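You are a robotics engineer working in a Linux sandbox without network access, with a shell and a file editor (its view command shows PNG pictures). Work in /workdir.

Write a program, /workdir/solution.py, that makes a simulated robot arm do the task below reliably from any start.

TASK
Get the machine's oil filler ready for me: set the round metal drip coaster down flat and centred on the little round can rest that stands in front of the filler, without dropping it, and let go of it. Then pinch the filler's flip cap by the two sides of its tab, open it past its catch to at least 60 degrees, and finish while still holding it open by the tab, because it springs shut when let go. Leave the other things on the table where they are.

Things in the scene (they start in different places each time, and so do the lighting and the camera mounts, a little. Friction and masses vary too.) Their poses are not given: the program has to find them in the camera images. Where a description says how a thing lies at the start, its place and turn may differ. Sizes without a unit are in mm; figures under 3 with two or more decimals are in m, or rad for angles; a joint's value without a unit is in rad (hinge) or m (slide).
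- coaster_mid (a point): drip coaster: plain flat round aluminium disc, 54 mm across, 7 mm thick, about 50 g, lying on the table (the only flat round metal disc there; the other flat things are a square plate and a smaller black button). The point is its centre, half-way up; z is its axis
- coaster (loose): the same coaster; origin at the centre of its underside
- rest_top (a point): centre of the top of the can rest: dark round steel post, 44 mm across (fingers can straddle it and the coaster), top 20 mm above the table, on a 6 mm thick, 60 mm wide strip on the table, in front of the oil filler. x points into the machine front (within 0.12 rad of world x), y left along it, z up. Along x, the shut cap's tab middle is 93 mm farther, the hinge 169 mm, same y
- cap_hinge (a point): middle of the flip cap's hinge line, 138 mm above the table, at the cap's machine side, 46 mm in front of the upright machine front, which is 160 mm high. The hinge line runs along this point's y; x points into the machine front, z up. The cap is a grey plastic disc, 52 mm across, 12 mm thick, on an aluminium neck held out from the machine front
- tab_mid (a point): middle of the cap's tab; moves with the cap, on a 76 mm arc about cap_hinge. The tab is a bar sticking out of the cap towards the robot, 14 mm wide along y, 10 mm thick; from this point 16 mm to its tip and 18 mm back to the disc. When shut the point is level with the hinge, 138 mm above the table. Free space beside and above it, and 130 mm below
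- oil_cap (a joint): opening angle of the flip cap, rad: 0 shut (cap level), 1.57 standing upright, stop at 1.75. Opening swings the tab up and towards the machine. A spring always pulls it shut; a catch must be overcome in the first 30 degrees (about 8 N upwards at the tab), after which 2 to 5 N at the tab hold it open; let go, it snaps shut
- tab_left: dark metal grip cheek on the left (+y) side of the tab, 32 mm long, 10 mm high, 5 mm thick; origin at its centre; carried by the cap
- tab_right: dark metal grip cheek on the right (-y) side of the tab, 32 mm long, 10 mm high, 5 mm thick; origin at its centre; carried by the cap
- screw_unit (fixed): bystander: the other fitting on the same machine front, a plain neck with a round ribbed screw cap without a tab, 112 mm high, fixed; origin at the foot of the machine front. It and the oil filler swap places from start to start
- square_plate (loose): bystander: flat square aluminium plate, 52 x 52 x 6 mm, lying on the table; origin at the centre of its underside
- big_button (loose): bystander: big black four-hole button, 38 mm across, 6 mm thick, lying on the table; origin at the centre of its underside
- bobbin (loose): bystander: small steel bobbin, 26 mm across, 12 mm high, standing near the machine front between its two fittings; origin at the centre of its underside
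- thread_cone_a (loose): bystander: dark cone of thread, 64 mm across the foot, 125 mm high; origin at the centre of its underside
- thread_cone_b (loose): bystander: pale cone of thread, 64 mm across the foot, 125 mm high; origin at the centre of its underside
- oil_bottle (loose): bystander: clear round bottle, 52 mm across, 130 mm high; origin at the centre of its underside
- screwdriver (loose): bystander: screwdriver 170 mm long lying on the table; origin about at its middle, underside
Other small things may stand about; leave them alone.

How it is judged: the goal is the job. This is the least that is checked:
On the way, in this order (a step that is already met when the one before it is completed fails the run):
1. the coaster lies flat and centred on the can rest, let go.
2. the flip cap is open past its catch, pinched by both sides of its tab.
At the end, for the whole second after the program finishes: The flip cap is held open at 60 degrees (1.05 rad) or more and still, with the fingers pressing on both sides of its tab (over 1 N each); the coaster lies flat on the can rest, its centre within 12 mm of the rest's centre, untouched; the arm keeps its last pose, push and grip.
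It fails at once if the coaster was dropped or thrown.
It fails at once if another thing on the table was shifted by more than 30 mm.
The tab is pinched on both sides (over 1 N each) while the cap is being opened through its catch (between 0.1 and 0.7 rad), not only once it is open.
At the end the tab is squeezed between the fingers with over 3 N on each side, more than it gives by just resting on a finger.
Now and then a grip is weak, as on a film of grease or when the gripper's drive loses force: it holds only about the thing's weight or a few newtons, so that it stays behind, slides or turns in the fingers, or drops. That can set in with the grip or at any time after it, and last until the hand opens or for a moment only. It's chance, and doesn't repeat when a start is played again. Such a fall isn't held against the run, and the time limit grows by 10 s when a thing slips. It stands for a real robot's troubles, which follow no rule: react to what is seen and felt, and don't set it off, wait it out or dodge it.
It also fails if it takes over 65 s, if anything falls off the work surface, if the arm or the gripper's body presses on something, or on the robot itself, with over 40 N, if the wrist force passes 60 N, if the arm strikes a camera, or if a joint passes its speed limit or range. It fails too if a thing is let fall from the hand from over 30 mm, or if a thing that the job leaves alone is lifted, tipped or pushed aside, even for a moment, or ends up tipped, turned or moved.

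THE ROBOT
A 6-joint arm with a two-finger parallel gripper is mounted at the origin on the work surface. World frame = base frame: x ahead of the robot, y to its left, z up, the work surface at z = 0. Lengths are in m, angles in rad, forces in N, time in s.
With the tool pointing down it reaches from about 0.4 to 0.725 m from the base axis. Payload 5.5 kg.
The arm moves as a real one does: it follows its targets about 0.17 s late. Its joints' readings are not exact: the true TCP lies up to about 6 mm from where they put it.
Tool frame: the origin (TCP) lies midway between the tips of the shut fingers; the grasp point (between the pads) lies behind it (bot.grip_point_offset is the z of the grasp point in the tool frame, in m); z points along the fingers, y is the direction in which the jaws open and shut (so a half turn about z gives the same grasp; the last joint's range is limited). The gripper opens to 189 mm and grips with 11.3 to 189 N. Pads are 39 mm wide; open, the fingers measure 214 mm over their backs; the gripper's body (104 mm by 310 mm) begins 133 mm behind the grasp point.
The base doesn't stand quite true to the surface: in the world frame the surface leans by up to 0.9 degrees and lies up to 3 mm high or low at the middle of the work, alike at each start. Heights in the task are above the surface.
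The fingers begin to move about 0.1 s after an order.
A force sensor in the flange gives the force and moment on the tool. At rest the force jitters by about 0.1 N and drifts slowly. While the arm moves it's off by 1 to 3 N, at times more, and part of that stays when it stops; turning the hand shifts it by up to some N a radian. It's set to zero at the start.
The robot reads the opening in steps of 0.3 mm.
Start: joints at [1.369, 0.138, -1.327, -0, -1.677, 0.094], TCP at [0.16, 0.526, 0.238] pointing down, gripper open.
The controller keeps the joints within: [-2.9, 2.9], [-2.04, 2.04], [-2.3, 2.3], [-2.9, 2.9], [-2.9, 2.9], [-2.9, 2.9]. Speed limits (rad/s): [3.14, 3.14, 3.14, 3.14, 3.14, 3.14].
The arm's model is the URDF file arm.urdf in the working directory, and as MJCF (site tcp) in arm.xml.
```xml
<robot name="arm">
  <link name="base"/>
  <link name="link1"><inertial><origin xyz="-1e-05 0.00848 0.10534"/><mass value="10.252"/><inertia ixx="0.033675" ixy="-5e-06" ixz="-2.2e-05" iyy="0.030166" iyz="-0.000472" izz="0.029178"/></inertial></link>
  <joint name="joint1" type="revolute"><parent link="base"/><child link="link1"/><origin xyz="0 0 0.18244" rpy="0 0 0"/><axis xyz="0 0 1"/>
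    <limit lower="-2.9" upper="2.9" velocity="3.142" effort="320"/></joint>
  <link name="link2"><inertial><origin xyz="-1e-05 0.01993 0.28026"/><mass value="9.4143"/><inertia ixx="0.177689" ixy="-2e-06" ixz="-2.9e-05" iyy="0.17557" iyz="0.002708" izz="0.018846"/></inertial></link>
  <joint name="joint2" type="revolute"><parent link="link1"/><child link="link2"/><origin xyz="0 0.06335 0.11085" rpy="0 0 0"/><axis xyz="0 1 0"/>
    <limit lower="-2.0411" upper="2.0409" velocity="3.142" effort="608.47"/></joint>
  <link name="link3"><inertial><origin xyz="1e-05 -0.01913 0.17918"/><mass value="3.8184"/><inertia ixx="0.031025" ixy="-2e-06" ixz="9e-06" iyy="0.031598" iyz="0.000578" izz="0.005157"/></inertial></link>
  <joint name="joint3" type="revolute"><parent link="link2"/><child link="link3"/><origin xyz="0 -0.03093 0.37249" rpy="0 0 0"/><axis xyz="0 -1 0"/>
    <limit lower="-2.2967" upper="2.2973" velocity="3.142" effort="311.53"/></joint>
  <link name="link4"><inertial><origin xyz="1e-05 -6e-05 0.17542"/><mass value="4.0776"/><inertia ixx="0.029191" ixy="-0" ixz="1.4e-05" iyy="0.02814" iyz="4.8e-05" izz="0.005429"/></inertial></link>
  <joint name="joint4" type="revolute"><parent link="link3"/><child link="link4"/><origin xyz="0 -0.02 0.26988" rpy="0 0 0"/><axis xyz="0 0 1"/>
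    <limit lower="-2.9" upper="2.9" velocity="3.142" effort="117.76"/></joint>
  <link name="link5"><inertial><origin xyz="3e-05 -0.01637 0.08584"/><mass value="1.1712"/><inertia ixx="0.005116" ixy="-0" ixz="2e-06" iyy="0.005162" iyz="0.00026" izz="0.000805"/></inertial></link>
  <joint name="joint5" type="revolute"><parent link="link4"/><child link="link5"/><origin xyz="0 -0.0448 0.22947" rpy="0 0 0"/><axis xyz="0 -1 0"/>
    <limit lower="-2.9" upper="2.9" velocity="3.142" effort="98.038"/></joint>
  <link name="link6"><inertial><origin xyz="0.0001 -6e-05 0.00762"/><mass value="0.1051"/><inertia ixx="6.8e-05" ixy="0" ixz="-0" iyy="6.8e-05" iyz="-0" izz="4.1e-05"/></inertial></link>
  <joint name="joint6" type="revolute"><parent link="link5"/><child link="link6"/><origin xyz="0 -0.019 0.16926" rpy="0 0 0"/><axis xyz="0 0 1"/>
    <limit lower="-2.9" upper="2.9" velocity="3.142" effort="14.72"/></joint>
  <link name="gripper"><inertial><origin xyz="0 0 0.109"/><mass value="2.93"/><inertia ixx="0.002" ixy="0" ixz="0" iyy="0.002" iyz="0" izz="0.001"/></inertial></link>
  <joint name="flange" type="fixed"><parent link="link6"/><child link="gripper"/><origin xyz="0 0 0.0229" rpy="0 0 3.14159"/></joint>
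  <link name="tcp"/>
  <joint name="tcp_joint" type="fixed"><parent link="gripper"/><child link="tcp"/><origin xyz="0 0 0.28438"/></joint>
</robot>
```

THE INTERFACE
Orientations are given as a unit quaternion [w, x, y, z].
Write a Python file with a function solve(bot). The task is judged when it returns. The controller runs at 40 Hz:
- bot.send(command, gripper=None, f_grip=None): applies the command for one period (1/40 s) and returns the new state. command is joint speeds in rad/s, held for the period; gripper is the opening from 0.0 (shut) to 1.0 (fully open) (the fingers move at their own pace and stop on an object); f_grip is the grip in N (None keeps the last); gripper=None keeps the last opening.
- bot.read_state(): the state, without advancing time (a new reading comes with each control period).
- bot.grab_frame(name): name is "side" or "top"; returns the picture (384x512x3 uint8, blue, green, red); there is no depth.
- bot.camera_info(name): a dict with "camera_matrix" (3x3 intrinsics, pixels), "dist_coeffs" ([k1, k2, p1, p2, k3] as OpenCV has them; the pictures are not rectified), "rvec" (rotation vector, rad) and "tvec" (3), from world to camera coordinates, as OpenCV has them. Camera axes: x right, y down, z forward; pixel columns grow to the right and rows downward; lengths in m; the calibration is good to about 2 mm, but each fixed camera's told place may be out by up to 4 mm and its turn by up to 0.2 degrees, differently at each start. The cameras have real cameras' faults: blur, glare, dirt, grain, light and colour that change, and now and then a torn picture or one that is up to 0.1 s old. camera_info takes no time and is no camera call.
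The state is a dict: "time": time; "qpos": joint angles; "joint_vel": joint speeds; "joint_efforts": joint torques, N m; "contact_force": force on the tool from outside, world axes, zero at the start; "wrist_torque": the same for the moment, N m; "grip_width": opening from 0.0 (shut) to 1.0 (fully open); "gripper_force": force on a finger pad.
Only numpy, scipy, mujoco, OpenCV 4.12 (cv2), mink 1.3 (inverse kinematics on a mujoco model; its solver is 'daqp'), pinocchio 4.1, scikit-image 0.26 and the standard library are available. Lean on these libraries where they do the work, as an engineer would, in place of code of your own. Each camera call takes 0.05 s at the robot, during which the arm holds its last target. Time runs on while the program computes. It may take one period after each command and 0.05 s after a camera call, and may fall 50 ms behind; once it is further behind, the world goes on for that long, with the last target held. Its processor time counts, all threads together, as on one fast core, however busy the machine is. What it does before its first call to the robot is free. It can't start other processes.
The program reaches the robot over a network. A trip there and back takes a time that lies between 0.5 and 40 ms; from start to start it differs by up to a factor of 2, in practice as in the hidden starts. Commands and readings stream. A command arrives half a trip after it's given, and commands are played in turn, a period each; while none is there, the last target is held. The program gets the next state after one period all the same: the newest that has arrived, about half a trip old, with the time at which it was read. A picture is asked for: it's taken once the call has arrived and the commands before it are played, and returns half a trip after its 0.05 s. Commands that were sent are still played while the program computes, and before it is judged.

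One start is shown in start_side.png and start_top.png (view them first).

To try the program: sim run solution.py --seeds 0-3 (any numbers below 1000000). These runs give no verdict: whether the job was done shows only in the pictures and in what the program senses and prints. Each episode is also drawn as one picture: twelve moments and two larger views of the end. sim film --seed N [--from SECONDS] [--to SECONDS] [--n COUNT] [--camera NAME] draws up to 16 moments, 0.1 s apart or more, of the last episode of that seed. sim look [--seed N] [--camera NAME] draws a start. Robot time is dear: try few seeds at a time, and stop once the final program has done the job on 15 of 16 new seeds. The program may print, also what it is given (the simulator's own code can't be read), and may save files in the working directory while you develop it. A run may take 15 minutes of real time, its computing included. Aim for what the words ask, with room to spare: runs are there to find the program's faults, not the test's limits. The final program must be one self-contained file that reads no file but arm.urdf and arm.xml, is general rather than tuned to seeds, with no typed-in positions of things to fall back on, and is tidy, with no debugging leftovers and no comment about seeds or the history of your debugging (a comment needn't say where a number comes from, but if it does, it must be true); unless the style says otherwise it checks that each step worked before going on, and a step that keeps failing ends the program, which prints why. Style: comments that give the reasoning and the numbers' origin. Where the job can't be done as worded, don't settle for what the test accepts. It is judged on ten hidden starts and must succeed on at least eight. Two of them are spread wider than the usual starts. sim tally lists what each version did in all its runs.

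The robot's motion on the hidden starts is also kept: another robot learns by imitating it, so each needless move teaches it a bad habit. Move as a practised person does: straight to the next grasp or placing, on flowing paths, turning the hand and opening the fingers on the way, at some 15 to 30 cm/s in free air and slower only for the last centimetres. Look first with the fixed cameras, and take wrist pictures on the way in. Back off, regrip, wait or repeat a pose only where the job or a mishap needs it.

View /workdir/start_side.png

View /workdir/start_top.png

```bash
cd /workdir; ls -la; cat arm.xml; sim --help; which python python3; nproc
```

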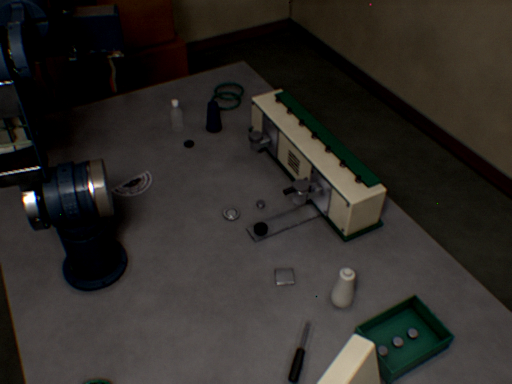

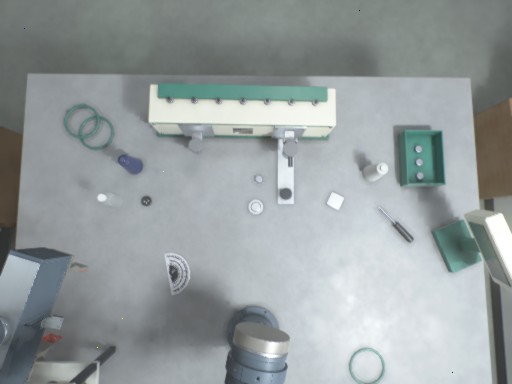

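```text
total 432
drwxr-xr-x  3 agent agent   4096 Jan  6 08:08 .
drwxr-xr-x 23 root  root    4096 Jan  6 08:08 ..
-rw-r--r--  1 agent agent   3053 Jan  1  1970 arm.urdf
-rw-r--r--  1 agent agent   2090 Jan  1  1970 arm.xml
drwxr-xr-x  2 agent agent   4096 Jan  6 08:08 pics
-rw-r--r--  1 agent agent 241554 Jan  1  1970 start_side.png
-rw-r--r--  1 agent agent 178389 Jan  1  1970 start_top.png
<mujoco model="arm">
  <compiler angle="radian" eulerseq="XYZ"/>
  <worldbody>
    <body name="link1" pos="0 0 0.18244" euler="0 0 0">
      <joint name="joint1" axis="0 0 1" range="-2.9 2.9" armature="2.6"/>
      <inertial pos="-1e-05 0.00848 0.10534" mass="10.252" fullinertia="0.033675 0.030166 0.029178 -5e-06 -2.2e-05 -0.000472"/>
      <body name="link2" pos="0 0.06335 0.11085" euler="0 0 0">
        <joint name="joint2" axis="0 1 0" range="-2.0411 2.0409" armature="5.23"/>
        <inertial pos="-1e-05 0.01993 0.28026" mass="9.4143" fullinertia="0.177689 0.17557 0.018846 -2e-06 -2.9e-05 0.002708"/>
        <body name="link3" pos="0 -0.03093 0.37249" euler="0 0 0">
          <joint name="joint3" axis="0 -1 0" range="-2.2967 2.2973" armature="1.88"/>
          <inertial pos="1e-05 -0.01913 0.17918" mass="3.8184" fullinertia="0.031025 0.031598 0.005157 -2e-06 9e-06 0.000578"/>
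          <body name="link4" pos="0 -0.02 0.26988" euler="0 0 0">
            <joint name="joint4" axis="0 0 1" range="-2.9 2.9" armature="0.778"/>
            <inertial pos="1e-05 -6e-05 0.17542" mass="4.0776" fullinertia="0.029191 0.02814 0.005429 -0 1.4e-05 4.8e-05"/>
            <body name="link5" pos="0 -0.0448 0.22947" euler="0 0 0">
              <joint name="joint5" axis="0 -1 0" range="-2.9 2.9" armature="0.719"/>
              <inertial pos="3e-05 -0.01637 0.08584" mass="1.1712" fullinertia="0.005116 0.005162 0.000805 -0 2e-06 0.00026"/>
              <body name="link6" pos="0 -0.019 0.16926" euler="0 0 0">
                <joint name="joint6" axis="0 0 1" range="-2.9 2.9" armature="0.101"/>
                <inertial pos="0.0001 -6e-05 0.00762" mass="0.1051" fullinertia="6.8e-05 6.8e-05 4.1e-05 0 -0 -0"/>
                <body name="gripper" pos="0 0 0.0229" euler="0 0 3.14159">
                  <inertial pos="0 0 0.109" mass="2.93" diaginertia="0.002 0.002 0.001"/>
                  <site name="tcp" pos="0 0 0.28438"/>
                </body>
              </body>
            </body>
          </body>
        </body>
      </body>
    </body>
  </worldbody>
</mujoco>usage: sim [-h] {run,look,film,tally} ...

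positional arguments:
  {run,look,film,tally}

options:
  -h, --help            show this help message and exit
/bin/python
/bin/python3
4
```

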